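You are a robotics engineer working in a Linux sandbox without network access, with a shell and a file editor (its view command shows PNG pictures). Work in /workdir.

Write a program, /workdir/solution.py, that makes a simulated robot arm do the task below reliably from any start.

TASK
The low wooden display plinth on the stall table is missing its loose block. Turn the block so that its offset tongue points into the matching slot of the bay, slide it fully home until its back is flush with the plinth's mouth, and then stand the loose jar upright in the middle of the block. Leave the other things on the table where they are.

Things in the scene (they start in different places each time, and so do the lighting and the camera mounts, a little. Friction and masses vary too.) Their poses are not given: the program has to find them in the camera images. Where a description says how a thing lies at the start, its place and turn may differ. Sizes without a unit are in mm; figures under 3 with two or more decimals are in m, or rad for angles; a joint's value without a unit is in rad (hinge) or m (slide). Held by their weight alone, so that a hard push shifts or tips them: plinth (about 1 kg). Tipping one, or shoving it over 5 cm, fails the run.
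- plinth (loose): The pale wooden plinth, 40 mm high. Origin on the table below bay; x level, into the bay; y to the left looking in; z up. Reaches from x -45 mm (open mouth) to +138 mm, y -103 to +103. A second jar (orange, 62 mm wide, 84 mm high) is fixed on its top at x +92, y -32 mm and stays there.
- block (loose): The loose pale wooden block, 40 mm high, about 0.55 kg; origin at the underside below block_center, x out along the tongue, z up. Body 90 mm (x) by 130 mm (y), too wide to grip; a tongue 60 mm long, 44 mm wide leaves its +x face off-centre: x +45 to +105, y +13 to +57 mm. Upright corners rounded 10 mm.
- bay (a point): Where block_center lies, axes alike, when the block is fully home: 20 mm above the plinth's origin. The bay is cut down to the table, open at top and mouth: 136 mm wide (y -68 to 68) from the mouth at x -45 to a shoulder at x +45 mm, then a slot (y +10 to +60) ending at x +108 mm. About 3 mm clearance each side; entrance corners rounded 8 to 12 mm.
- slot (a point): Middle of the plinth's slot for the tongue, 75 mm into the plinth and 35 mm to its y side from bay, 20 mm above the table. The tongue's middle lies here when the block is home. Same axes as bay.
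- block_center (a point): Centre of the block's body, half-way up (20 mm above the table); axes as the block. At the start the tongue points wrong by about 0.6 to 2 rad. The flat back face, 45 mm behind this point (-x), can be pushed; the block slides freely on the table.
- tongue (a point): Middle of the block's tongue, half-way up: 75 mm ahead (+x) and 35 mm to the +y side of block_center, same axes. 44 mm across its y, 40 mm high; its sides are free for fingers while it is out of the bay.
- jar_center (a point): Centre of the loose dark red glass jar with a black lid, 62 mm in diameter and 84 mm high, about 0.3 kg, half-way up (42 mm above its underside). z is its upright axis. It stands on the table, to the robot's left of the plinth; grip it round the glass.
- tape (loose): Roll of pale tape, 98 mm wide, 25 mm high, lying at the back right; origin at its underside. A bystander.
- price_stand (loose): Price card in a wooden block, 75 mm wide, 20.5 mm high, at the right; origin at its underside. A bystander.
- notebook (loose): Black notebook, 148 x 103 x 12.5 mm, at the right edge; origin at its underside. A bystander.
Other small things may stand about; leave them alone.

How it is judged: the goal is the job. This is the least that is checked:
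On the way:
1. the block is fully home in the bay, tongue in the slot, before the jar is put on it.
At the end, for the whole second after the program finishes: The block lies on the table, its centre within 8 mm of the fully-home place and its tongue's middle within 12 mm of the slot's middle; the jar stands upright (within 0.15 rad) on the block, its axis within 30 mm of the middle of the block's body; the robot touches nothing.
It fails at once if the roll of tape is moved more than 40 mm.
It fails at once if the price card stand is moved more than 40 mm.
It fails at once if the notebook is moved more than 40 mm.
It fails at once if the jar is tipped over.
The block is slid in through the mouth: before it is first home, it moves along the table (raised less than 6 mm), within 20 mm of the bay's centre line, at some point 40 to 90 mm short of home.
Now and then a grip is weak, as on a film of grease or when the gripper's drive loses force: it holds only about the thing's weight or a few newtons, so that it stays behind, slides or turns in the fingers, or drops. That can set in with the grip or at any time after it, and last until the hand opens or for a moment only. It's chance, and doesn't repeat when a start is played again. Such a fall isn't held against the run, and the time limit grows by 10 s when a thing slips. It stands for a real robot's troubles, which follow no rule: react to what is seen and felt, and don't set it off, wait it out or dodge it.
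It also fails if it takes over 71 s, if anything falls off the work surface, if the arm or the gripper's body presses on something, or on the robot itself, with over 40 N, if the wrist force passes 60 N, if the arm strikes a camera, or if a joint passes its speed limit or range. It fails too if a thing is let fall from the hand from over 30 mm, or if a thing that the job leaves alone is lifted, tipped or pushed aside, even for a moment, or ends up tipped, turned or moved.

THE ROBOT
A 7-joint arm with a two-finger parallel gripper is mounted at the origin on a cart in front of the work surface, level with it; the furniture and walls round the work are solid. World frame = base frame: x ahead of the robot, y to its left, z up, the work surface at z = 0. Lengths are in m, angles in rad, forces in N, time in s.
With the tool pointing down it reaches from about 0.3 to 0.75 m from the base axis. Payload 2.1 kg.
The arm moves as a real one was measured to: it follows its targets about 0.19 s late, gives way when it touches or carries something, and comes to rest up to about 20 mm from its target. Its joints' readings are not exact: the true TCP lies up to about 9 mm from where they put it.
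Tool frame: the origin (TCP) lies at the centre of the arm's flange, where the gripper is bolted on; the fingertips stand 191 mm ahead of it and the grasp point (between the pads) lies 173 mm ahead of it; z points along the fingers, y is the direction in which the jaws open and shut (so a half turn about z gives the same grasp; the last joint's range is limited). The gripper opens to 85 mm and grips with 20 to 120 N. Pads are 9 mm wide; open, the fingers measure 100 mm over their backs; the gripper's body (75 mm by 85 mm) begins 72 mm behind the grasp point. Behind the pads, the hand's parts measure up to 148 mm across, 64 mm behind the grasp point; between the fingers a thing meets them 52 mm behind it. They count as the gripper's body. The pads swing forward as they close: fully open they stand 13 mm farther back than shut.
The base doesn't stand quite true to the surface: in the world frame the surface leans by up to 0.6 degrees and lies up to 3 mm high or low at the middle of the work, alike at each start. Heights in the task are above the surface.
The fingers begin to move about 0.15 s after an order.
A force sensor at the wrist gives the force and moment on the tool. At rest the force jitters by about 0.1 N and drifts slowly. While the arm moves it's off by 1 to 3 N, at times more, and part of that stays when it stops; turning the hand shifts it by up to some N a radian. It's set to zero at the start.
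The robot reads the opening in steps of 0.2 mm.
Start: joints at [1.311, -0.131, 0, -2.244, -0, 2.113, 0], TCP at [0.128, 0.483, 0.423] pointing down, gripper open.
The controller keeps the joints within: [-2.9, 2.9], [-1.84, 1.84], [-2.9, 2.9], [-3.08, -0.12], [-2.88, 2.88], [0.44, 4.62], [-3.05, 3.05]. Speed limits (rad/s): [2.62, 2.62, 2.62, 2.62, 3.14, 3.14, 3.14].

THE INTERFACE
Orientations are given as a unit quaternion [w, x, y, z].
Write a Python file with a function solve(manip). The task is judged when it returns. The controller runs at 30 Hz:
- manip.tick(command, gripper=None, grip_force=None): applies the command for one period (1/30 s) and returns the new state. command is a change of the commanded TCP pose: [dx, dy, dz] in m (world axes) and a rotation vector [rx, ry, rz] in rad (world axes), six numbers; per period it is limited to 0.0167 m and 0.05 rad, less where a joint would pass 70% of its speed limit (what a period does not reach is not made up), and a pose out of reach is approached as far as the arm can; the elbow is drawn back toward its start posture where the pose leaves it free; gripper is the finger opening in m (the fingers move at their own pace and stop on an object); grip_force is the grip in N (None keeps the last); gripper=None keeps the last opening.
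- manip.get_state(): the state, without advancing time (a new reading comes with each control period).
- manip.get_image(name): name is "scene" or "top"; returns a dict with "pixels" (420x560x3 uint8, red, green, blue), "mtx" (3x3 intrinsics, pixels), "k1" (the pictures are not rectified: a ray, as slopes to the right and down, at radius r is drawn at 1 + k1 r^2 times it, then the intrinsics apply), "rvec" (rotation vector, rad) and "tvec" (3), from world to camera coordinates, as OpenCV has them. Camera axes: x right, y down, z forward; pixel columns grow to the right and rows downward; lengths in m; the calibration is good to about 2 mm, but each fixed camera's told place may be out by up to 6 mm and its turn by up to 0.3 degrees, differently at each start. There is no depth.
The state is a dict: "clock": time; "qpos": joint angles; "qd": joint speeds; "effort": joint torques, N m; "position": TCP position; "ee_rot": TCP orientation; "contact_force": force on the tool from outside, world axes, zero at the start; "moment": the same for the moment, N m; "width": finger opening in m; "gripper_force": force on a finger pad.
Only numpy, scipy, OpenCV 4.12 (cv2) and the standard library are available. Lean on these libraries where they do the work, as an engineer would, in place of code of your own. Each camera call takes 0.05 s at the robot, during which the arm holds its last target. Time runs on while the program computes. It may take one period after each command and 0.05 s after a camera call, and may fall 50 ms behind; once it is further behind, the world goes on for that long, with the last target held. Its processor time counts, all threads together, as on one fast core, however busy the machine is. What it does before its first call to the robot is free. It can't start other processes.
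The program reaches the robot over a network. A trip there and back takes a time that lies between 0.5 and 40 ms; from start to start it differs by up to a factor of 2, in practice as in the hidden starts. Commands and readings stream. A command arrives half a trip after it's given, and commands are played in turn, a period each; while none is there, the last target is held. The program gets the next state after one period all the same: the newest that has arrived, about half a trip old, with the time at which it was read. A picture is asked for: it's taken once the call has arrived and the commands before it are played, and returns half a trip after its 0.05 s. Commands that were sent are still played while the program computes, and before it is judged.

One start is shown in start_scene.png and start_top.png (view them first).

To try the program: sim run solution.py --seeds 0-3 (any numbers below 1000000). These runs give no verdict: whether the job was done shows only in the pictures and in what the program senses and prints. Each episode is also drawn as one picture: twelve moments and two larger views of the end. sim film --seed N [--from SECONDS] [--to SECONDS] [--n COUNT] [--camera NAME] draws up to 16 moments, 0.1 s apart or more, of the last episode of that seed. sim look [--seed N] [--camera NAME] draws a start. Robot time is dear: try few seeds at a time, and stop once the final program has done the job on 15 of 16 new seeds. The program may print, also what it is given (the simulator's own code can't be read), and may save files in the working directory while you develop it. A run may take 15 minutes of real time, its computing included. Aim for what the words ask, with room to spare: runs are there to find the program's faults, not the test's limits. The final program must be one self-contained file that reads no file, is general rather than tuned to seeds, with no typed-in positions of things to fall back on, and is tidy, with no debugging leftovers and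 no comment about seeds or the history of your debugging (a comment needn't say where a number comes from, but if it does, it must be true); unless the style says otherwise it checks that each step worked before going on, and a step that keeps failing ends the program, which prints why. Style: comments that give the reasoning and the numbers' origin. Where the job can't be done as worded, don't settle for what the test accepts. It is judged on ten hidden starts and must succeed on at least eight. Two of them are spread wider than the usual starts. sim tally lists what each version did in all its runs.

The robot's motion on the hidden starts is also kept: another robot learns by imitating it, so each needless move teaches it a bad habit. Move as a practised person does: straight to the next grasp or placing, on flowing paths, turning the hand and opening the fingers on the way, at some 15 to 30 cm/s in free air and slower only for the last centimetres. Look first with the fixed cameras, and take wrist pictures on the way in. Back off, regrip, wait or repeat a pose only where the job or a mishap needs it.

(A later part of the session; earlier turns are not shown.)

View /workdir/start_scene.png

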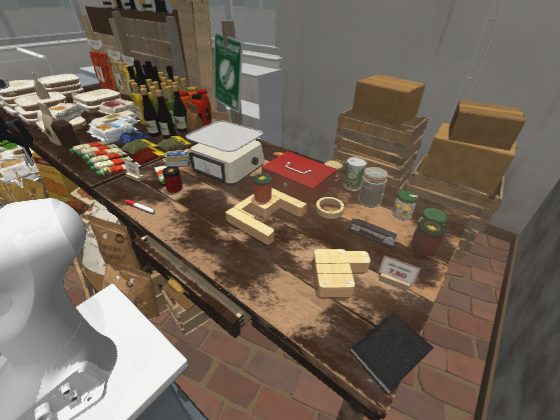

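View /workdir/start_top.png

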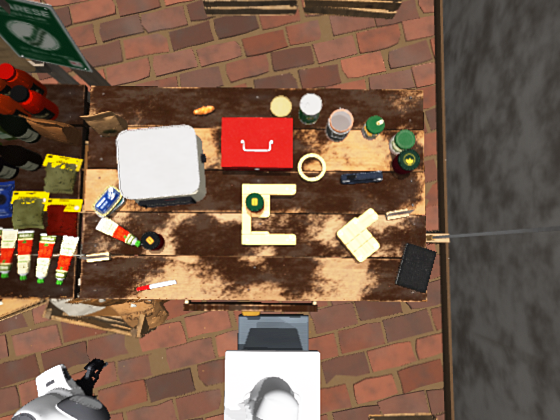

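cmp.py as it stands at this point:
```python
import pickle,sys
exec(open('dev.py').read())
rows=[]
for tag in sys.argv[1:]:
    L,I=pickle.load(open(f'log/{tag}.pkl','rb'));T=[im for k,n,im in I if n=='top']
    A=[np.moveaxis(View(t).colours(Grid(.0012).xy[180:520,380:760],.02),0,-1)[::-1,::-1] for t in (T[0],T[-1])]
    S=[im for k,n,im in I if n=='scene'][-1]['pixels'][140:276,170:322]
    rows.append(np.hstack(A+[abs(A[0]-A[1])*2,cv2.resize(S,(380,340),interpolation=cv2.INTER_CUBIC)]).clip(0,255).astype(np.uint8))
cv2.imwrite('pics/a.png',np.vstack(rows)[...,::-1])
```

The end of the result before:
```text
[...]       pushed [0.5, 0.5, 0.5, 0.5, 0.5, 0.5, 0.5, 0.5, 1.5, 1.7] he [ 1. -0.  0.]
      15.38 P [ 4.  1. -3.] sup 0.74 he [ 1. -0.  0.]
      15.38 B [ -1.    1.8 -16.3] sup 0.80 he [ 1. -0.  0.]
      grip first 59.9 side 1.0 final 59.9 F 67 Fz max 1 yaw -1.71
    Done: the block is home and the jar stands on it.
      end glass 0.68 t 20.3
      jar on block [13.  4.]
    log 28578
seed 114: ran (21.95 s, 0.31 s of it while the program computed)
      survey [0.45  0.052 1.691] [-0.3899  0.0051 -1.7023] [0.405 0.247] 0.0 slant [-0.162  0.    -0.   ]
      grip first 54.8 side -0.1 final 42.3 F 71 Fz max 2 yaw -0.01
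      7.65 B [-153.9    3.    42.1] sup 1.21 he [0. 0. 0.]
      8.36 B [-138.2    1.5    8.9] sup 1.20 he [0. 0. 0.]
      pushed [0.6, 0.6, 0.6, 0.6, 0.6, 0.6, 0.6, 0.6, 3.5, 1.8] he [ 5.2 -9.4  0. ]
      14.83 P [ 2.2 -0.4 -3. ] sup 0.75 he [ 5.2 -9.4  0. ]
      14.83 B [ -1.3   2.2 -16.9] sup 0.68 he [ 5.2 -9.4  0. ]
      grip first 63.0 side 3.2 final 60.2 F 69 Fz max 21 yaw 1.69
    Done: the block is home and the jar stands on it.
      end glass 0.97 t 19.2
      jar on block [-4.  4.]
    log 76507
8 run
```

```bash
cd /workdir && cat part_vision.py part_rest.py > solution.py && wc solution.py && cat part_vision.py
```

```bash
cd /workdir && head -c 28000 part_rest.py
```

```bash
cd /workdir && tail -c +28001 part_rest.py; python3 cmp.py 90426 04733 48764 53677
```

```text
 1036  6144 51258 solution.py
"""Slide the loose block into the plinth's bay and stand the loose jar on it.

The block is too wide to grip, and fingers on its tongue do not fit into the slot.  So it is
drawn by the tongue to a place squarely before the mouth, then pushed home on its back with two
spread fingers (two points of contact keep it from turning).  It never leaves the table.

The cameras' places and the arm's readings are each several mm out, against 3 mm of clearance.
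Hence block and plinth are always compared within one picture, where the camera's error cancels,
and the arm is steered by the difference.

Units are m, rad, N and s.  A "pose" is (x, y, yaw) on the table.
"""
from collections import deque

import cv2
import numpy as np
from scipy.interpolate import BSpline
from scipy.ndimage import gaussian_filter1d, map_coordinates
from scipy.optimize import least_squares
from scipy.spatial.transform import Rotation

cv2.setNumThreads(1)  # all threads' time is charged, so more of them gain nothing

# ---- Sizes from the task's description -------------------------------------------------------
WOOD_HEIGHT = 0.040
BLOCK_CORNERS = 1e-3 * np.array([(-45, -65), (45, -65), (45, 13), (105, 13), (105, 57),
                                 (45, 57), (45, 65), (-45, 65)])
PLINTH_CORNERS = 1e-3 * np.array([(-45, -103), (138, -103), (138, 103), (-45, 103), (-45, 68),
                                  (45, 68), (45, 60), (108, 60), (108, 10), (45, 10), (45, -68),
                                  (-45, -68)])
BACK_X = -0.045  # the block's back, and likewise the plinth's mouth
TONGUE_Y, TONGUE_WIDTH = 0.035, 0.044
FIXED_JAR = np.array([0.092, -0.032])
JAR_RADIUS, JAR_HEIGHT, JAR_WEIGHT = 0.031, 0.084, 3.0
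GRASP_DEPTH = 0.173  # from the flange to the grasp point
FULL_OPENING = 0.085
FINGER_THICKNESS = 0.0075  # (100 mm over the backs - 85 mm opening) / 2
PERIOD = 1 / 30


class Mishap(Exception):
    """A step went wrong; a fresh look and another try may put it right."""


class Slip(Mishap):
    """A thing got away from the fingers, and will be found near the hand."""


class Failure(Exception):
    """The job cannot go on."""


# ---- Plane geometry --------------------------------------------------------------------------
def wrap(angle, period=2 * np.pi):
    return (angle + period / 2) % period - period / 2


def turn(vectors, angle):
    x, y = np.moveaxis(np.asarray(vectors, float), -1, 0)
    cos, sin = np.cos(angle), np.sin(angle)
    return np.stack([cos * x - sin * y, sin * x + cos * y], -1)


def bearing(points):
    return np.arctan2(points[..., 1], points[..., 0])


def place(pose, points):
    """World positions of points given in the frame of a pose (both broadcast)."""
    return pose[..., :2] + turn(points, pose[..., 2])


def compose(pose, local):
    return np.r_[place(pose, local[:2]), pose[2] + local[2]]


def relative(frame, pose):
    return np.r_[turn(pose[:2] - frame[:2], -frame[2]), wrap(pose[2] - frame[2])]


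def at_height(points, z):
    return np.concatenate([points, np.broadcast_to(z, points.shape[:-1])[..., None]], -1)


class Outline:
    """The top face of a wooden part: points along its straight edges, with outward normals."""

    def __init__(self, name, corners):
        self.name, self.corners = name, corners
        points, normals = [], []
        for start, end in zip(corners, np.roll(corners, -1, 0)):
            length = np.linalg.norm(end - start)
            along = (end - start) / length
            if length > 0.02:  # 9 mm at each end is left out: the corners are rounded
                for s in np.linspace(0.009, length - 0.009, int(length / 0.006)):
                    points.append(start + s * along)
                    normals.append((along[1], -along[0]))
        self.points, self.normals = np.array(points), np.array(normals)


BLOCK, PLINTH = Outline("block", BLOCK_CORNERS), Outline("plinth", PLINTH_CORNERS)


class Grid:
    """A raster of the arm's working area; rows run along x and columns along y."""
    ORIGIN, SIZE = np.array([0.20, -0.68]), np.array([0.72, 1.36])

    def __init__(self, step):
        self.step = step
        self.shape = tuple(np.round(self.SIZE / step).astype(int))
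        self.xy = self.ORIGIN + step * np.stack(np.indices(self.shape), -1)

    def index(self, points):
        return (points - self.ORIGIN) / self.step

    def mask(self, polygon, margin=0.0):
        """The cells within the margin of a polygon."""
        mask = np.zeros(self.shape, np.uint8)
        vertices = [np.round(16 * self.index(polygon)[:, ::-1]).astype(np.int32)]
        cv2.fillPoly(mask, vertices, 1, shift=4)
        if margin:
            cv2.polylines(mask, vertices, True, 1, round(2 * margin / self.step), shift=4)
        return mask > 0

    def distance_field(self, occupied):
        """A function from points to their signed distance from the occupied cells."""
        outside, inside = (cv2.distanceTransform(cells.astype(np.uint8), cv2.DIST_L2, 5)
                           for cells in (~occupied, occupied))
        field = cv2.GaussianBlur(self.step * (outside - inside), (0, 0), 1.0)
        return lambda points: map_coordinates(field, np.moveaxis(self.index(points), -1, 0),
                                              order=1, mode="nearest")


COARSE, FINE = Grid(0.005), Grid(0.003)


# ---- Seeing ----------------------------------------------------------------------------------
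class View:
    """One picture with its calibration; `error` is a small turn and shift of the camera."""

    def __init__(self, image, error=(0.0,) * 6):
        self.rgb = image["pixels"].astype(np.float32)
        self.mtx, self.k1 = np.asarray(image["mtx"]), image["k1"]
        self.rotation = cv2.Rodrigues(np.asarray(image["rvec"], float))[0]
        self.tvec = np.asarray(image["tvec"], float)
        self.eye = -self.rotation.T @ self.tvec
        self.error = np.array(error)
        # In this mix of red, green and blue the wood's top face is about twice as bright as
        # both its side faces and the table's pale patches.
        self.paleness = self.rgb @ np.float32([-1.0, 2.0, -0.3])

    def project(self, points):
        """Pixel positions (cv2.projectPoints is too slow for whole rasters)."""
        tilt = cv2.Rodrigues(self.error[:3])[0]
        right, down, ahead = (tilt @ self.rotation @ points.reshape(-1, 3).T
                              + (tilt @ self.tvec + self.error[3:])[:, None])
        scale = (1 + self.k1 * (right ** 2 + down ** 2) / ahead ** 2) / ahead
        pixels = self.mtx[:2, :2] @ [scale * right, scale * down] + self.mtx[:2, 2:]
        return pixels.T.reshape(points.shape[:-1] + (2,))

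    def sample(self, channels, pixels, interpolation=cv2.INTER_LINEAR):
        """Values at a two-dimensional array of pixel positions."""
        return cv2.remap(channels, np.ascontiguousarray(pixels, np.float32), None, interpolation,
                         borderMode=cv2.BORDER_REPLICATE)

    def colours(self, xy, z):
        """Red, green and blue as they are seen at points of a level plane."""
        return np.moveaxis(self.sample(self.rgb, self.project(at_height(xy, z))), -1, 0)

    def part_pixels(self, pose, points):
        """Pixel positions of points (x, y, z) of a part, at one pose or many."""
        return self.project(at_height(place(pose, points[:, :2]), points[:, 2]))

    def visible_edges(self, outline, pose):
        """Points (x, y, z) on a part's edges, and their outward normals.

        In the arm's shadow a top face hardly differs from a side face, so the feet of the side
        faces are used too, wherever the camera has a fair view of them.
        """
        sight = self.eye - at_height(place(pose, outline.points), 0.0)
        facing = (turn(outline.normals, pose[2]) * sight[:, :2]).sum(1) > 0.35 * sight[:, 2]
        points = np.vstack([at_height(outline.points, WOOD_HEIGHT),
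                            at_height(outline.points[facing], 0.0)])
        return points, at_height(np.vstack([outline.normals, outline.normals[facing]]), 0.0)


def ramp(value, low, high):
    return np.clip((value - low) / (high - low), 0, 1)


def hue(red, green, blue):
    """0 for red, 1 for yellow; shadow and white glare leave it much the same.

    In sample pictures: loose jar up to 0.13, fixed jar 0.25, table 0.35 to 0.55, wood over 0.7.
    """
    return (green - blue) / (np.abs(red - blue) + 1)


def search_table(top, outline, hidden=None):
    """A part's rough pose, anywhere on the table, by matching its shape to the wood's colour."""
    red, green, blue = top.colours(COARSE.xy, WOOD_HEIGHT)
    wood = ramp(hue(red, green, blue), 0.52, 0.66) * ramp(green, 70, 120) * ramp(red - blue, 10, 25)
    if hidden is not None:
        wood[hidden] = 0
    half = int(np.linalg.norm(outline.corners, axis=1).max() / COARSE.step) + 4
    wood = np.pad(wood.astype(np.float32), half)
    best_score, best_pose = -np.inf, None
    for yaw in np.linspace(-np.pi, np.pi, 60, endpoint=False):
        corners = turn(outline.corners, yaw)[:, ::-1] / COARSE.step + half
        shape = cv2.fillPoly(np.zeros((2 * half + 1,) * 2, np.float32),
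                             [np.round(16 * corners).astype(np.int32)], 1, shift=4)
        rim = cv2.dilate(shape, np.ones((5, 5), np.uint8)) - shape
        scores = cv2.matchTemplate(wood, shape / shape.sum() - 0.7 * rim / rim.sum(), cv2.TM_CCORR)
        _, score, _, (column, row) = cv2.minMaxLoc(scores)
        if score > best_score:
            best_score, best_pose = score, np.r_[COARSE.xy[row, column], yaw]
    return best_pose


def search_near(view, outline, pose, reach, swing):
    """The pose near a guess at which most of the outline lies on a pale-to-dark edge."""
    shifts = np.arange(-reach, reach + 1e-6, 0.004)
    offsets = np.stack(np.meshgrid(shifts, shifts, np.arange(-swing, swing + 1e-6, 0.04)), -1)
    poses = (pose + offsets.reshape(-1, 3))[:, None]
    points, normals = (values[::2] for values in view.visible_edges(outline, pose))
    inner, outer = (view.sample(view.paleness, view.part_pixels(poses, points + side * normals))
                    for side in (-0.003, 0.003))
    # A ratio counts alike in light and shadow; the cap keeps a few strong edges from ruling.
    contrast = (inner - outer) / (np.abs(inner) + np.abs(outer) + 20)
    return poses[np.clip(contrast, -0.1, 0.25).sum(1).argmax(), 0]


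def find_edges(view, outline, pose):
    """The part's points that have an edge near them in the picture, with its pixel and normal."""
    points, outward = view.visible_edges(outline, pose)
    pixels = view.part_pixels(pose, points)
    ahead = view.part_pixels(pose, points + 0.001 * np.cross([0, 0, 1], outward))
    normals = turn(ahead - pixels, np.pi / 2)
    normals /= np.linalg.norm(normals, axis=1, keepdims=True)
    step = 0.125
    offsets = np.arange(-2.5, 2.51, step)
    profiles = view.sample(view.paleness, pixels[:, None] + offsets[:, None] * normals[:, None],
                           cv2.INTER_CUBIC)
    falls = -gaussian_filter1d(profiles, 3, axis=1, order=1, mode="nearest") / step
    peaks = offsets[falls.argmax(1)]
    found = (falls.max(1) > 0.12 * profiles.max(1) + 3) & (np.abs(peaks) < 1.8)
    return points[found], (pixels + peaks[:, None] * normals)[found], normals[found]


def edge_misfits(view, pose, edges, swell):
    """In pixels; `swell` allows for a bright face looking a little larger than it is."""
    points, pixels, normals = edges
    return ((view.part_pixels(pose, points) - pixels) * normals).sum(1) + swell


EDGE_NOISE = 0.3  # pixels


def fit_part(view, outline, pose):
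    """A part's pose fitted to its edges, and the share of its outline that bears it out."""
    for _ in range(2):
        edges = find_edges(view, outline, pose)
        fit = least_squares(lambda v: np.r_[edge_misfits(view, v[:3], edges, v[3]), 3 * v[3]],
                            np.r_[pose, 0], loss="cauchy", f_scale=EDGE_NOISE,
                            x_scale=[0.003, 0.003, 0.05, 1], max_nfev=8)
        pose = fit.x[:3]
    return pose, np.sum(np.abs(fit.fun[:-1]) < 2 * EDGE_NOISE) / len(outline.points)


def reconcile(views, plinth, block):
    """Fit both parts' poses and both cameras' errors at once, so that the cameras agree.

    Sets the views' errors.  Their spread is taken as half the stated bounds (0.3 deg, 6 mm).
    """
    spread = np.tile(np.repeat([0.0026, 0.003], 3), len(views))
    sightings = []
    for view in views:
        for k, (outline, pose) in enumerate(((PLINTH, plinth), (BLOCK, block))):
            seen, _ = fit_part(view, outline, search_near(view, outline, pose, 0.020, 0.04))
            sightings.append((view, slice(3 * k, 3 * k + 3), find_edges(view, outline, seen)))

    def misfits(v):
        for view, error in zip(views, (v[7:] * spread).reshape(-1, 6)):
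            view.error = error
        # Neighbouring points of an edge err alike, so each is given only half its weight.
        return np.concatenate([edge_misfits(view, v[part], edges, v[6]) / (2 * EDGE_NOISE)
                               for view, part, edges in sightings] + [v[7:]])

    fit = least_squares(misfits, np.r_[plinth, block, 0, np.zeros(len(spread))], loss="soft_l1",
                        x_scale="jac", max_nfev=12)
    misfits(fit.x)
    return fit.x[:3], fit.x[3:6]


def redness(red, green, blue):
    return ramp(red - green, 12, 28) * ramp(hue(red, green, blue), 0.23, 0.15)


def glass_seen(scene, xy, base):
    """The share of an upright jar's glass, at that place, that looks dark red."""
    facing = bearing(scene.eye[:2] - xy)
    wall = xy + turn([JAR_RADIUS, 0], facing + np.linspace(-0.9, 0.9, 7))
    return np.mean([redness(*scene.colours(wall[None], base + z))
                    for z in np.linspace(0.012, 0.055, 5)])


def find_jar(view, scene, base, region):
    """Where the loose jar stands within a mask, its underside at height `base`; or None.

    Its black lid with a yellow label in the middle is sought in `view`, its red glass in `scene`.
    """
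    red, green, blue = shades = view.colours(FINE.xy, base + JAR_HEIGHT)
    label = ramp(np.minimum(red, 1.4 * green) - blue, 25, 90)
    black = ramp(shades.max(0), 160, 110) * ramp(np.ptp(shades, axis=0), 34, 16)
    radius = FINE.step * np.hypot(*np.mgrid[-9:10, -9:10])
    middle, ring = radius < 0.008, (radius > 0.018) & (radius < 0.026)
    scores = (cv2.filter2D(label, -1, middle / middle.sum())
              * cv2.filter2D(black, -1, ring / ring.sum()) * region)
    best_score, best_xy = 0.15, None
    for _ in range(6):
        _, score, _, (column, row) = cv2.minMaxLoc(scores)
        if score < best_score:
            break
        distance = np.linalg.norm(FINE.xy - FINE.xy[row, column], axis=-1)
        scores[distance < JAR_RADIUS] = 0
        xy = np.average(FINE.xy[distance < 0.02], 0, label[distance < 0.02])
        # The fixed jar may hide the glass, but a clear lid seen from above is proof enough: in
        # sample pictures it scored over 0.8, and nothing else over 0.7.
        if view is scene or score < 0.75:
            score *= glass_seen(scene, xy, base)
        if score > best_score:
            best_score, best_xy = score, xy
    return best_xy


def large_patches(mask, side):
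    """The mask without its patches that have less area than a square of that side."""
    _, labels, stats, _ = cv2.connectedComponentsWithStats(mask.astype(np.uint8), connectivity=4)
    return mask & (stats[labels, cv2.CC_STAT_AREA] > (side / FINE.step) ** 2)


def find_clutter(top, plinth, block, jar):
    """The cells that hold something other than the brown table and the three known things."""
    known = np.linalg.norm(FINE.xy - jar, axis=-1) < JAR_RADIUS + 0.02
    for outline, pose in ((PLINTH, plinth), (BLOCK, block)):
        known |= FINE.mask(place(pose, outline.corners), 0.012)
    # 20 mm is about half the height of the things nearby, which halves their parallax.
    red, green, blue = (cv2.GaussianBlur(c, (0, 0), 0.8) for c in top.colours(FINE.xy, 0.02))
    tint, saturation = hue(red, green, blue), (red - blue) / (red + 1)
    # What lies round the two parts is mostly bare table.  Its colour depends on the light and
    # on its brightness, so it is learnt here; the other things are greyer or of another hue.
    sample = ~known & (np.linalg.norm(FINE.xy - (plinth[:2] + block[:2]) / 2, axis=-1) < 0.2)
    sample &= (saturation > 0.3) & (tint < 0.7)
    usual_tint, usual_saturation = (np.polyval(np.polyfit(red[sample], c[sample], 2), red)
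                                    for c in (tint, saturation))
    # The bounds are wider where the table is dark (noise) or nearly white (clipping).
    levels = [90, 120, 215, 240]
    odd = saturation < usual_saturation * np.interp(red, levels, [0.68, 0.86, 0.86, 0.68])
    odd |= (np.abs(tint - usual_tint) > np.interp(red, levels, [0.2, 0.1, 0.1, 0.2])) | (tint > 0.7)
    odd = cv2.morphologyEx((odd & ~known).astype(np.uint8), cv2.MORPH_OPEN, np.ones((3, 3)))
    # Specks of under 16 mm square are knots and glints in the boards.  Holes of up to 90 mm
    # square, such as the tape's, are filled, so that the distance falls toward a thing's middle.
    return ~large_patches(~large_patches(odd > 0, 0.016), 0.09)
```

```text


# ---- Planning --------------------------------------------------------------------------------
# Hand poses in the block's frame.  The grip is mid-way on the tongue's flat (x 45 to 95 mm).  The
# push is level with the block's centre of area (y 6 mm), with the edges of the fingers (about
# 13 mm wide in the pictures) against its back.
TONGUE_GRIP = np.array([0.068, TONGUE_Y, 0])
PUSH_PLACE = np.array([BACK_X - 0.0065, 0.006, 0])
# Points that stand for the block as it slides: round its edge, and at its rounded corners.
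BLOCK_HULL = np.vstack([BLOCK.points[::3], 0.96 * BLOCK_CORNERS])

# The block's way into the bay, in the plinth's frame.  At the first pose the tongue's tip is
# still 10 mm outside the mouth, and the block's place is checked.  At the second it is let go,
# with the fingers outside the mouth, so that they can open.  The rest is pushed.
STRAIGHT_ENTRY = np.outer([-0.162, -0.138, -0.115, -0.100, -0.090, -0.080, -0.070, -0.060, -0.050],
                          [1, 0, 0])
# If something lies beside the mouth, the block's back can be kept to the tongue's side, as far
# as the outlines and their rounded corners allow with a mm or two to spare.  (The tongue itself
# rules out the other side.)
SLANTED_ENTRY = 1e-3 * np.array([(-172, 40, -260), (-148, 28, -240), (-115, 18, -220),
                                 (-100, 12, -210), (-90, 7, -200), (-80, 5, -170),
                                 (-70, 3.5, -110), (-60, 1.5, -50), (-50, 0, 0)])
# A cubic B-spline with 7 control points, sampled at 33 places: room for a bend or two.
SPLINE = BSpline.design_matrix(np.linspace(0, 1, 33),
                               np.r_[0, 0, 0, np.linspace(0, 1, 5), 1, 1, 1], 3).toarray()


def choose_entry(plinth, clutter_distance):
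    """The straightest way in that passes the other things by 15 mm, or else the roomiest."""
    def room(entry):
        gaps = clutter_distance(place(plinth, place(entry[:, None], BLOCK_HULL))).min(1)
        gaps[0] -= 0.010  # the first pose is reached before the camera has corrected the arm
        return min(gaps.min(), 0.015)

    entry = max(np.linspace(STRAIGHT_ENTRY, SLANTED_ENTRY, 6), key=room)
    if room(entry) < 0:
        print("Warning: something lies so near the bay's mouth that the block may brush it.")
    return entry


def plan_path(start, goal, intrusion, bulge):
    """A short, smooth run of poses that keeps `intrusion(poses)` small, and its cost.

    The search starts from the straight line, with its middle moved aside by `bulge`.
    """
    straight = np.linspace(start, goal, len(SPLINE))
    weights = np.array([1, 1, 0.1])  # a radian counts as 10 cm, about the block's radius

    def poses(v):
        return straight + SPLINE[:, 1:-1] @ v.reshape(-1, 3) / weights

    def costs(v):
        path = poses(v)
        return np.r_[np.diff(path * weights, axis=0).ravel(),
                     4 * np.diff(path * weights, 2, axis=0).ravel(), 3 * intrusion(path)]

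    guess = np.outer([0.4, 0.9, 1, 0.9, 0.4], np.r_[bulge, 0]).ravel()
    fit = least_squares(costs, guess, x_scale=0.02, ftol=1e-2, max_nfev=15)
    return poses(fit.x), fit.cost


def shortfall(distance, margin):
    return np.maximum(margin - distance, 0)


def plan_slide(block, goal, clutter_distance, plinth_distance):
    """The block's poses on its way to the goal, turning whichever way round is better."""
    # Above the pads the hand is wider than the tongue, and some things are taller than the block.
    hull = np.vstack([BLOCK_HULL, TONGUE_GRIP[:2] + (0, 0.05)])

    def intrusion(poses):
        points = place(poses[:, None], hull)
        # Until it is checked, the block may be some 12 mm from its plan (the arm's reading
        # error, doubled by a half turn).  The other things are seen less sharply than the plinth.
        return np.r_[shortfall(clutter_distance(points).min(1), 0.030),
                     shortfall(plinth_distance(points[:, :-1]).min(1), 0.018)]

    short_way = wrap(goal[2] - block[2])
    long_way = short_way - np.copysign(2 * np.pi, short_way)
    plans = [plan_path(block, np.r_[goal[:2], block[2] + swing], intrusion,
                       turn([-0.02, 0], goal[2]))
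             for swing in (short_way, long_way) if abs(swing) < 4.2]
    return min(plans, key=lambda plan: plan[1])[0]


def wrist_excess(poses):
    """How far hand poses take the last joint past 2.7 rad (it stops at 3.05).

    With the tool pointing down, that joint's angle is the hand's bearing less its yaw.
    """
    return shortfall(2.7, np.abs(bearing(poses) - poses[..., 2])).max()


def nearest_grasp(poses, yaw_now):
    """Add to a run of hand poses the half turns that need least turning and suit the wrist."""
    return min((poses + (0, 0, k * np.pi) for k in range(-4, 5)),
               key=lambda option: abs(option[0, 2] - yaw_now) + 100 * wrist_excess(option))


def across_jaws(pose, half_width):
    """The two points at that distance each side of the hand, along the jaws' travel."""
    return place(pose, [(0, half_width), (0, -half_width)])


# ---- Moving ----------------------------------------------------------------------------------
FREE_SPEED, RISE_SPEED, SLIDE_SPEED, NEAR_SPEED, TOUCH_SPEED = 0.28, 0.22, 0.17, 0.10, 0.03
TURN_SPEED = 1.2  # the controller allows 1.5 rad/s
POINTING_DOWN = Rotation.from_euler("x", np.pi)
# The arm is a Franka: its modified Denavit-Hartenberg a, d and alpha (in quarter turns).
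LINKS = [(0, 0.333, 0), (0, 0, -1), (0, 0.316, 1), (0.0825, 0, 1), (-0.0825, 0.384, -1),
         (0, 0, 1), (0.088, 0.107, 1)]
# It behaves as springs and dampers at the joints and at the flange, with dry friction in the
# joints.  These values were fitted to recorded moves; friction and damping were then cut by 15%.
JOINT_STIFFNESS = np.array([60, 16, 75, 34, 64, 8, 9])
JOINT_DAMPING = 0.85 * np.array([9, 4.3, 8.4, 7.6, 6.2, 0.1, 1])
JOINT_FRICTION = 0.85 * np.array([1, 1.1, 1, 1.1, 1.7, 0.4, 0.7])
FLANGE_STIFFNESS, FLANGE_DAMPING = np.repeat([390, 19], 3), 0.85 * np.repeat([45, 3], 3)
# Tuned on that model: the lead per unit of acceleration (s^2), the gains (1 and 1/s), and the
# delay that is left (periods).
INERTIA_LEAD = 0.011 * np.array([1, 1, 1, 0, 0, 0.3])
GAIN, INTEGRAL_GAIN, DELAY = 0.7, 2.0, 3
MOST_TRIM = np.repeat([0.02, 0.06], 3)  # bounds the force if something is in the way


def jacobian(joints):
    position, rotation, origins, axes = np.zeros(3), np.eye(3), [], []
    for (a, d, alpha), angle in zip(LINKS, joints):
        position = position + a * rotation[:, 0]
        rotation = rotation @ Rotation.from_euler("XZ", [alpha * np.pi / 2, angle]).as_matrix()
        position = position + d * rotation[:, 2]
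        origins.append(position)
        axes.append(rotation[:, 2])
    return np.vstack([np.cross(axes, position - np.array(origins)).T, np.transpose(axes)])


def lead(joints, velocity, acceleration, weight):
    """How far the target must run ahead of the flange against damping, friction, inertia, load."""
    jac = jacobian(joints)
    speeds = np.linalg.pinv(jac, 1e-2) @ velocity
    torques = (JOINT_FRICTION * np.tanh(speeds / 0.01) + JOINT_DAMPING * speeds
               + jac.T @ (FLANGE_DAMPING * velocity) + weight * jac[2])
    stiffness = np.diag(JOINT_STIFFNESS) + jac.T @ np.diag(FLANGE_STIFFNESS) @ jac
    return jac @ np.linalg.solve(stiffness, torques) + INERTIA_LEAD * acceleration


def waypoint(pose, z, speed):
    """(x, y, z, yaw) of the grasp point, and the speed on the way there."""
    return np.r_[pose[:2], z, pose[2], speed]


class Arm:
    """Leads the grasp point along smooth paths, with the tool pointing down.

    Left to itself the arm strays by up to 20 mm.  Most of that is foreseen by `lead`, and a PI
    loop on the readings makes up the rest.
    """

    def __init__(self, manip):
        self.manip = manip
        self.read(manip.get_state())
        self.aim = np.r_[self.point, (self.rotation * POINTING_DOWN.inv()).as_euler("xyz")[2]]
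        self.aims = deque([self.aim], maxlen=DELAY + 1)
        self.sent_position, self.sent_rotation = np.array(self.state["position"]), self.rotation
        self.trim, self.miss = np.zeros(6), np.zeros(6)
        self.loads = deque([np.zeros(6)] * 24, maxlen=24)
        self.pad_forces = deque([0.0] * 6, maxlen=6)
        self.opening, self.grip_force, self.weight_held = FULL_OPENING, None, 0.0

    def read(self, state):
        self.state = state
        self.width, self.pad_force = state["width"], state["gripper_force"]
        self.rotation = Rotation.from_quat(np.roll(state["ee_rot"], -1))
        self.point = state["position"] + self.rotation.apply([0, 0, GRASP_DEPTH])

    @property
    def pose(self):
        """The hand's pose by the readings; its yaw counts whole turns as the aim does."""
        return np.r_[self.point[:2], self.aims[0][3] - self.miss[5]]

    @property
    def aimed_pose(self):
        return self.aim[[0, 1, 3]]

    @property
    def load(self):
        """Force and moment at the wrist, over the last 0.1 s and without single spikes."""
        return np.median(list(self.loads)[-3:], 0)

    @property
    def jolt(self):
        """The load's change from 0.6 s ago.  The sensor's offset wanders, so only changes tell."""
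        return self.load - np.median(list(self.loads)[:10], 0)

    def bumped(self):
        """Above the errors in motion, seen to reach 5 N vertically and 6 N sideways."""
        return self.jolt[2] > 8 or np.linalg.norm(self.jolt[:2]) > 12

    def grip_is_weak(self):
        return max(list(self.pad_forces)[-3:]) < self.grip_force / 4

    def step(self, aim, velocity=(0.0,) * 4, acceleration=(0.0,) * 4):
        """One control period with the grasp point aimed at (x, y, z, yaw)."""
        self.aim = aim
        self.aims.append(aim)
        self.trim = np.clip(self.trim + INTEGRAL_GAIN * PERIOD * self.miss, -MOST_TRIM, MOST_TRIM)
        fix = self.trim + GAIN * self.miss
        ahead = lead(self.state["qpos"], np.insert(velocity, 3, [0, 0]),
                     np.insert(acceleration, 3, [0, 0]), self.weight_held)
        rotation = Rotation.from_rotvec(fix[3:]) * Rotation.from_euler("z", aim[3]) * POINTING_DOWN
        flange = aim[:3] + fix[:3] - rotation.apply([0, 0, GRASP_DEPTH])
        shift = flange + ahead[:3] - self.sent_position
        twist = (Rotation.from_rotvec(ahead[3:]) * rotation * self.sent_rotation.inv()).as_rotvec()
        # Keep within the controller's limits, so that the sum of the commands stays known.
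        shift /= max(1, np.linalg.norm(shift) / 0.016)
        twist /= max(1, np.linalg.norm(twist) / 0.049)
        self.sent_position = self.sent_position + shift
        self.sent_rotation = Rotation.from_rotvec(twist) * self.sent_rotation
        self.read(self.manip.tick(np.r_[shift, twist], self.opening, self.grip_force))
        self.loads.append(np.r_[self.state["contact_force"], self.state["moment"]])
        self.pad_forces.append(self.pad_force)
        due = self.aims[0]
        due_rotation = Rotation.from_euler("z", due[3]) * POINTING_DOWN
        self.miss = np.r_[due[:3] - self.point, (due_rotation * self.rotation.inv()).as_rotvec()]

    def move(self, waypoints, stop=None, drift=None, blend=0.45):
        """Flow through the waypoints.  Returns False if `stop()` ended the move early.

        Averaging the path over `blend` seconds rounds its corners and eases its start and end.
        `drift(offset)` gives a velocity by which the whole path is shifted on the way.
        """
        waypoints = np.array(waypoints)
        knots = np.vstack([self.aim, waypoints[:, :4]])
        legs = np.diff(knots, axis=0)
        durations = np.maximum(np.linalg.norm(legs[:, :3], axis=1) / waypoints[:, 4],
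                               np.abs(legs[:, 3]) / TURN_SPEED)
        times = np.r_[0, np.cumsum(durations + 1e-6)]
        window = np.hanning(round(blend / PERIOD) + 2)[1:-1]
        ticks = np.arange(1 - len(window), times[-1] / PERIOD + len(window) + DELAY) * PERIOD
        path = np.stack([np.convolve(np.interp(ticks, times, column), window, "valid")
                         for column in knots.T], -1) / window.sum()
        velocities = np.gradient(path, PERIOD, axis=0)
        accelerations = np.gradient(velocities, PERIOD, axis=0)
        offset = np.zeros(4)
        for aim, velocity, acceleration in zip(path[1:], velocities[1:], accelerations[1:]):
            if drift:
                offset[:3] += PERIOD * drift(offset[:3])
            self.step(aim + offset, velocity, acceleration)
            if stop and stop():
                self.halt()
                return False
        return True

    def halt(self):
        """Aim at where the hand is now, giving up what the arm has yet to follow."""
        self.aim = np.r_[self.point, self.pose[2]]
        self.aims.extend([self.aim] * self.aims.maxlen)
        self.miss[:] = 0

    def hold(self, seconds, until=None):
        for _ in range(round(seconds / PERIOD)):
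            if until and until():
                break
            self.step(self.aim)

    def grip(self, width, force):
        """Close the fingers; True if they are squeezing something of about that width."""
        self.opening, self.grip_force = 0.0, force
        self.hold(0.7, lambda: self.pad_force > force / 2 or self.width < width - 0.010)
        self.hold(2 * PERIOD)
        # Soft pads, and a round thing taken off centre, make the reading smaller.
        return -0.010 < self.width - width < 0.005 and self.pad_force > force / 2

    def release(self, opening):
        """Open the fingers, waiting only until they are clear of what they held."""
        clear = min(self.width + 0.006, opening - 0.002)
        self.opening, self.weight_held = opening, 0.0
        self.hold(0.8, lambda: self.width > clear)


# ---- The job ---------------------------------------------------------------------------------
# This opening leaves 14 mm each side of the tongue, and puts both pads on the back's flat.
BLOCK_OPENING = 0.072
# Heights of the grasp point.  The fingertips are 5 mm (open) to 18 mm (shut) below it, and the
# arm's readings and the table's lean together may be 12 mm out.
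BLOCK_GRIP_Z, OVER_BLOCK_Z = 0.029, 0.075
JAR_GRIP_Z, OVER_JAR_Z = 0.052, 0.120  # on the glass, above the centre of mass
# The jar is carried low and not fast, for it topples easily if it drops.
JAR_LIFT, JAR_SPEED = WOOD_HEIGHT + 0.022, 0.16
TRAVEL_Z = 0.165  # clears the fixed jar, whose top is at 124 mm
# Drawn back to its least reach, the arm hides none of the table from either camera.
STAND_BACK_XY, STAND_BACK_Z = np.array([0.29, 0.10]), 0.22
HOME_TOLERANCE = 0.004
ATTEMPTS = 5


class Push:
    """Follows a push by the force on the pads, which is far cleaner than the wrist sensor's.

    It rises from nothing to about 0.8 N as the block starts to slide, and to twice that or more
    when the plinth has to move as well.  Impacts add spikes of a single period.
    """

    def __init__(self, arm, contact, home, direction):
        self.arm, self.contact, self.home, self.direction = arm, contact, home, direction
        self.error = None  # how much later than expected the pads met the block
        self.forces = []
        self.resisted_since = None

    def past(self, pose):
        return (self.arm.point[:2] - pose[:2]) @ self.direction

    def drift(self, offset):
        """Shifts the rest of the push by the error."""
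        return 4 * (np.r_[(self.error or 0) * self.direction, 0] - offset)

    def stopped(self):
        """True once the block is felt to be home."""
        arm = self.arm
        if arm.bumped():
            raise Mishap("the push met too much resistance")
        if self.error is None:
            if arm.pad_force > 0.1 and arm.point[2] < WOOD_HEIGHT:
                self.error = self.past(self.contact)
            return False
        self.forces.append(arm.pad_force)
        to_go = self.error - self.past(self.home)
        if len(self.forces) < 8 or np.median(self.forces[-3:]) < 1.6 * np.median(self.forces):
            self.resisted_since = None
        elif to_go < 0.006:
            return True
        elif self.resisted_since is None:
            self.resisted_since = to_go
        elif self.resisted_since - to_go > 0.020:  # a corner that only guides is passed by then
            raise Mishap("the block has caught on the plinth")
        return False


class Job:
    def __init__(self, manip):
        self.manip = manip
        self.arm = Arm(manip)
        self.camera_errors = {}
        self.plinth = self.first_plinth = None
        # What the arm reads less what the cameras see, for one and the same hand pose.
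        self.hand_eye, self.hand_eye_at_jar = np.zeros(3), np.zeros(3)

    def run(self):
        self.survey()
        trouble = None
        for attempt in range(ATTEMPTS):
            try:
                if trouble:  # when slips repeat, the quick look itself may be at fault
                    self.recover(quickly=isinstance(trouble, Slip) and attempt < 3)
                if not self.block_is_home():
                    if not self.block_can_be_pushed():
                        self.line_up_block()
                    self.push_block_home()
                if not self.jar_is_placed():
                    self.grip_jar()
                    self.place_jar()
                return
            except Mishap as mishap:
                print(f"{self.arm.state['clock']:.1f} s: {mishap}")
                trouble = mishap
        self.let_go_and_rise(TRAVEL_Z)
        raise Failure(f"no success in {ATTEMPTS} attempts; last, {trouble}")

    # -- Looking --
    def look(self, name):
        return View(self.manip.get_image(name), self.camera_errors.get(name, np.zeros(6)))

    def survey(self):
        """Find everything, with the arm out of the cameras' way."""
        top, scene = self.look("top"), self.look("scene")
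        if self.plinth is None:
            plinth = search_table(top, PLINTH)
        else:  # with the block in it, its shape alone no longer tells which way it faces
            plinth = search_near(top, PLINTH, self.plinth, 0.036, 0.2)
        block = search_table(top, BLOCK, COARSE.mask(place(plinth, PLINTH_CORNERS), 0.003))
        self.plinth, self.block = reconcile((top, scene), plinth, block)
        self.camera_errors = {"top": top.error, "scene": scene.error}
        for outline, pose in ((PLINTH, self.plinth), (BLOCK, self.block)):
            if fit_part(top, outline, pose)[1] < 0.3:
                raise Failure(f"the {outline.name} cannot be found")
        # The jar starts left of the plinth and is carried no further; others stand far right.
        if not self.locate_jar(top, scene, FINE.xy[..., 1] > self.plinth[1] - 0.2):
            raise Failure("no upright jar is to be seen")
        self.plinth_distance = FINE.distance_field(FINE.mask(place(self.plinth, PLINTH_CORNERS)))
        if self.first_plinth is None:
            self.first_plinth = self.plinth
            self.clutter_distance = FINE.distance_field(
                find_clutter(top, self.plinth, self.block, self.jar))
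        self.entry = choose_entry(self.plinth, self.clutter_distance)

    def wood_distance(self, xy):
        """The signed distance of a point from the plinth or the block, whichever is nearer."""
        return -max(cv2.pointPolygonTest(place(pose, outline.corners).astype(np.float32), xy, True)
                    for outline, pose in ((PLINTH, self.plinth), (BLOCK, self.block)))

    def locate_jar(self, view, scene, region):
        """It stands on the table, or after a mishap perhaps on the plinth or the block."""
        places = []
        for base in (0.0, WOOD_HEIGHT):
            xy = find_jar(view, scene, base, region)
            if xy is not None and (base > 0) == (self.wood_distance(xy) < 0.01):
                places.append((xy, base))
        if len(places) == 1:  # seen from the side only, both heights may fit
            self.jar, self.jar_base = places[0]
        return len(places) == 1

    def track(self, view, outline, guess, reach, swing, least_support):
        pose, support = fit_part(view, outline, search_near(view, outline, guess, reach, swing))
        if support < least_support:
            raise Mishap(f"the {outline.name} is not seen where it should be")
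        return pose

    def block_is_home(self):
        x, y, yaw = relative(self.plinth, self.block)
        return abs(x) < HOME_TOLERANCE and abs(y) < 0.006 and abs(yaw) < 0.08

    def off_entry(self):
        """How far the block is aside of its way in, and turned from it."""
        x, *rest = relative(self.plinth, self.block)
        return np.abs(rest - np.array([np.interp(x, self.entry[:, 0], self.entry[:, k])
                                       for k in (1, 2)]))

    def block_can_be_pushed(self):
        """Once the tongue is too far in to be gripped, the bay's walls have to do the guiding."""
        x = relative(self.plinth, self.block)[0]
        bounds = (0.005, 0.05) if x < -0.11 else (0.015, 0.3)
        return self.entry[0, 0] < x < 0.01 and np.all(self.off_entry() < bounds)

    def jar_is_placed(self):
        return self.jar_base > 0 and np.linalg.norm(self.jar - self.block[:2]) < 0.02

    # -- After a mishap --
    def let_go_and_rise(self, z):
        arm = self.arm
        arm.halt()
        arm.release(max(arm.opening, min(arm.width + 0.024, FULL_OPENING)))
        arm.move([waypoint(arm.aimed_pose, max(arm.aim[2], z), RISE_SPEED)])

    def recover(self, quickly):
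        """Look for a slipped thing from where the hand is; else stand back and find everything."""
        if quickly and self.block_is_home():
            self.let_go_and_rise(TRAVEL_Z)
            scene = self.look("scene")
            near_hand = np.linalg.norm(FINE.xy - self.arm.point[:2], axis=-1) < 0.06
            if self.locate_jar(scene, scene, near_hand):
                return
        elif quickly:
            self.let_go_and_rise(0.10)
            scene = self.look("scene")
            self.block = self.track(scene, BLOCK, self.block, 0.036, 0.4, 0.65)
            return
        self.let_go_and_rise(TRAVEL_Z)
        aside = np.r_[STAND_BACK_XY, np.clip(self.arm.aim[3], -2, 2.5)]
        self.arm.move([waypoint(aside, STAND_BACK_Z, FREE_SPEED)])
        self.survey()
        if np.linalg.norm(self.plinth[:2] - self.first_plinth[:2]) > 0.035:
            raise Failure("the plinth has been shoved too far to risk another try")

    # -- Reaching --
    def way_to(self, start, pose, over_z, glide):
        """Waypoints to above the pose: high and turning at first, then gliding down."""
        distance = np.linalg.norm(pose[:2] - start[:2])
        route = [waypoint(pose, over_z, FREE_SPEED)]
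        if distance > glide + 0.01:
            near = np.r_[pose[:2] + glide / distance * (start - pose)[:2], pose[2]]
            route.insert(0, waypoint(near, TRAVEL_Z, FREE_SPEED))
        return route

    def reach(self, route, pose, z, hand_eye):
        """Follow the route, then come straight down on the pose.  A bump corrects `hand_eye`."""
        arm = self.arm
        if arm.move(route + [waypoint(pose, z + 0.04, 0.16), waypoint(pose, z, NEAR_SPEED)],
                    arm.bumped):
            return
        # If one finger came down on the thing, the thing lies further to that finger's side.
        force, moment = np.split(arm.jolt, 2)
        if force[2] > 5 and np.linalg.norm(arm.point[:2] - pose[:2]) < 0.01:
            moment = moment - np.cross([0, 0, -GRASP_DEPTH], force)
            jaw = turn([0, 1], pose[2])
            hand_eye[:2] += 0.009 * jaw * np.sign(jaw @ [-moment[1], moment[0]])
        raise Mishap("the hand met something on its way to a grasp")

    # -- The block --
    def line_up_block(self):
        """Grip the tongue, slide and turn the block to before the mouth, and let it go there."""
        arm = self.arm
        line_up, let_go = (compose(self.plinth, pose) for pose in self.entry[:2])
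        poses = plan_slide(self.block, line_up, self.clutter_distance, self.plinth_distance)
        hand = nearest_grasp(np.array([compose(pose, TONGUE_GRIP) for pose in poses]), arm.aim[3])
        # Where something lies beside the tongue, the room is shared between it and the tongue.
        sides = across_jaws(hand[0], TONGUE_WIDTH / 2)
        room = min(self.clutter_distance(sides).min(), self.plinth_distance(sides).min())
        arm.opening = np.clip(TONGUE_WIDTH + room - FINGER_THICKNESS, 0.064, BLOCK_OPENING)
        hand += self.hand_eye
        self.reach(self.way_to(arm.aimed_pose, hand[0], 0.10, glide=0.10),
                   hand[0], BLOCK_GRIP_Z, self.hand_eye)
        unloaded = arm.load[2]
        if not arm.grip(TONGUE_WIDTH, 70):
            raise Slip("the fingers have no firm hold of the tongue")
        held = arm.width

        def slipped():  # a tongue that turns pries the fingers open; one that escapes lets them shut
            return abs(arm.width - held) > 0.004 or arm.grip_is_weak()

        def keep_on_table(_):  # by the readings, the table's height differs from place to place
            return np.array([0, 0, 0.001 * (arm.load[2] - unloaded)])

        def slide(hand_poses, speed, blend):
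            """Moves the hand, and the block's expected pose with it."""
            in_hand = relative(arm.pose, self.block)
            arrived = arm.move([waypoint(pose, arm.aim[2], speed) for pose in hand_poses],
                               lambda: slipped() or arm.bumped(), keep_on_table, blend)
            self.block = compose(arm.pose, in_hand)
            if slipped():
                raise Slip("the tongue slipped in the fingers")
            if not arrived:
                raise Mishap("the block met something")

        slide(hand[1:], SLIDE_SPEED, 0.45)
        self.block = self.track(self.look("scene"), BLOCK, self.block, 0.028, 0.12, 0.5)
        for _ in range(3):
            grip = relative(self.block, arm.pose)
            if grip[0] > TONGUE_GRIP[0] + 0.02:  # the fingers would end up inside the mouth
                raise Slip("the fingers have slid to the tongue's tip")
            goal = compose(let_go, grip)
            goal[2] = arm.aim[3] + wrap(goal[2] - arm.aim[3])
            slide([goal], 0.07, 0.3)
            self.block = self.track(self.look("scene"), BLOCK, self.block, 0.012, 0.08, 0.5)
            if np.all(self.off_entry() < (0.004, 0.04)):
                break
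        else:
            raise Slip("the block does not follow the hand into line")
        # The fingers centre the tongue, so whatever the readings say otherwise is their error.
        aside = relative(self.block, arm.pose - self.hand_eye)[1] - TONGUE_Y
        self.hand_eye[:2] += turn([0, aside], self.block[2])
        arm.release(BLOCK_OPENING)

    def push_block_home(self):
        """Step over to the block's back and push until the block is felt to meet the shoulder."""
        arm = self.arm
        arm.opening = BLOCK_OPENING
        start = relative(self.plinth, self.block)
        # The path runs 12 mm past home, so that the touch and not the path ends the push.
        way = np.vstack([self.entry, (-0.012, 0, 0), (0.012, 0, 0)])
        way = np.vstack([compose(start, np.array([-0.020, 0, 0])), start,
                         way[way[:, 0] > start[0] + 0.003], np.zeros(3)])
        hand = np.array([compose(compose(self.plinth, pose), PUSH_PLACE) for pose in way])
        behind, contact, *onward, end, home = nearest_grasp(hand + self.hand_eye, arm.aim[3])
        over = max(arm.aim[2], OVER_BLOCK_Z)
        route = ([waypoint(arm.aimed_pose, over, RISE_SPEED), waypoint(behind, over, FREE_SPEED),
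                  waypoint(behind, BLOCK_GRIP_Z + 0.03, 0.16), waypoint(behind, BLOCK_GRIP_Z, 0.12),
                  waypoint(contact, BLOCK_GRIP_Z, 0.07)]
                 + [waypoint(pose, BLOCK_GRIP_Z, NEAR_SPEED) for pose in onward]
                 + [waypoint(end, BLOCK_G
```

```text
RIP_Z, TOUCH_SPEED)])
        direction = turn([1, 0], self.plinth[2])
        push = Push(arm, contact, home, direction)
        arm.move(route, push.stopped, push.drift, blend=0.4)
        if push.error is None:
            raise Mishap("the push did not meet the block")
        self.hand_eye[:2] += push.error * direction
        # The arm's error turns with its bearing and changes with its reach; in trial grasps about
        # 70% of what was found at the bay was still there at the jar.
        self.hand_eye_at_jar[:2] = 0.7 * turn(self.hand_eye[:2],
                                              bearing(self.jar) - bearing(contact))
        self.block = self.plinth

    # -- The jar --
    def jar_grasp(self):
        """The hand's pose round the jar: least turning, with room for the fingers and knuckles."""
        fixed_jar = place(self.plinth, FIXED_JAR)

        def cost(pose):
            fingers, knuckles = across_jaws(pose, 0.050), across_jaws(pose, 0.074)
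            gaps = np.r_[self.plinth_distance(fingers), self.clutter_distance(fingers),
                         self.clutter_distance(knuckles),
                         np.linalg.norm(knuckles - fixed_jar, axis=1) - JAR_RADIUS - 0.015]
            return (shortfall(gaps, 0.02).sum() + wrist_excess(pose)
                    + 0.01 * abs(pose[2] - self.arm.aim[3]))

        return min((np.r_[self.jar, self.arm.aim[3] + swing] for swing in np.linspace(-3, 3, 41)),
                   key=cost)

    def grip_jar(self):
        arm = self.arm
        start, route = arm.aimed_pose, []
        just_pushed = arm.aim[2] < OVER_BLOCK_Z
        if just_pushed:  # leave the block's back without rubbing up it
            ahead = np.r_[turn([1, 0], self.plinth[2]), 0]
            route = [waypoint(start - 0.010 * ahead, BLOCK_GRIP_Z + 0.005, NEAR_SPEED),
                     waypoint(start - 0.010 * ahead, OVER_BLOCK_Z, RISE_SPEED),
                     waypoint(start + 0.04 * ahead, TRAVEL_Z, FREE_SPEED)]
        arm.opening = FULL_OPENING
        grasp = self.jar_grasp() + self.hand_eye_at_jar
        from_fixed_jar = np.linalg.norm(self.jar - place(self.plinth, FIXED_JAR))
        route += self.way_to(start, grasp, self.jar_base + OVER_JAR_Z,
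                             glide=np.clip(from_fixed_jar - 0.11, 0, 0.08))
        self.reach(route, grasp, self.jar_base + JAR_GRIP_Z, self.hand_eye_at_jar)
        if just_pushed and self.jar_base == 0:  # only now does the top camera see the bay again
            top = self.look("top")
            self.plinth = self.track(top, PLINTH, self.plinth, 0.016, 0.04, 0.3)
            self.block = self.track(top, BLOCK, self.plinth, 0.012, 0.04, 0.3)
            if not self.block_is_home():
                raise Mishap("the block is not fully home")
        if not arm.grip(2 * JAR_RADIUS, 60):
            raise Slip("the fingers have no firm hold of the jar")

    def place_jar(self):
        """Carry the jar low, round the fixed one, and stand it in the middle of the block."""
        arm = self.arm
        start = arm.aimed_pose
        goal = nearest_grasp(self.block[None] + self.hand_eye, start[2])[0]
        fixed_jar = place(self.plinth, FIXED_JAR) + self.hand_eye[:2]
        # 97 mm is as close as the jars' axes end up, and leaves 25 mm beside a finger.
        poses, _ = plan_path(
            start, goal, lambda p: shortfall(np.linalg.norm(p[:, :2] - fixed_jar, axis=1), 0.097),
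            turn([0, 0.1], self.plinth[2]))
        free = np.array([min(self.wood_distance(xy), self.clutter_distance(xy[None])[0])
                         > JAR_RADIUS + 0.025 for xy in poses[:, :2]])
        free[0] = True

        def reached():
            return np.linalg.norm(poses[:, :2] - arm.point[:2], axis=1).argmin()

        arm.weight_held = JAR_WEIGHT
        # If the grip fades where there is room to stand the jar, do so before it falls.
        if not self.carry_jar(poses, JAR_GRIP_Z + JAR_LIFT, WOOD_HEIGHT,
                              give_up=lambda: arm.grip_is_weak() and free[reached()]):
            last_free = np.flatnonzero(free[:reached() + 1])[-1]
            self.carry_jar(poses[last_free:reached() + 1][::-1], arm.aim[2],
                           0.0 if last_free else self.jar_base)
            raise Slip("the jar could not be carried on, and was set down")
        arm.release(FULL_OPENING)
        arm.move([waypoint(arm.aimed_pose, TRAVEL_Z, RISE_SPEED)])
        if glass_seen(self.look("scene"), self.block[:2], WOOD_HEIGHT) < 0.4:
            raise Slip("the jar is not seen standing on the block")

    def carry_jar(self, poses, z, base, give_up=lambda: False):
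        """Follow the poses at height z, and lower until the surface at `base` takes the weight.

        False if that was given up, or something was in the way.
        """
        arm = self.arm
        set_z = JAR_GRIP_Z + base

        def lost():  # only when it is surely gone, for the hand will then be opened
            return arm.width < 0.04 or max(arm.pad_forces) < 0.2

        def over_goal():
            return np.linalg.norm(arm.point[:2] - poses[-1, :2]) < 0.010

        def landed():  # higher up, only a jar that has slid down can land, and `bumped` tells
            return over_goal() and arm.point[2] < set_z + 0.015 and arm.jolt[2] > JAR_WEIGHT + 2

        arm.move([waypoint(poses[0], z, JAR_SPEED)]
                 + [waypoint(pose, z, JAR_SPEED) for pose in poses[1:]]
                 + [waypoint(poses[-1], min(z, set_z + 0.010), NEAR_SPEED),
                    waypoint(poses[-1], set_z - 0.018, TOUCH_SPEED)],
                 lambda: lost() or landed() or arm.bumped() or give_up())
        if lost():
            raise Slip("the jar slipped from the fingers")
        return over_goal() and not give_up()


def solve(manip):
    try:
        Job(manip).run()
        print("Done: the block is home and the jar stands on it.")
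    except Failure as failure:
        print(f"Stopped: {failure}.")
```

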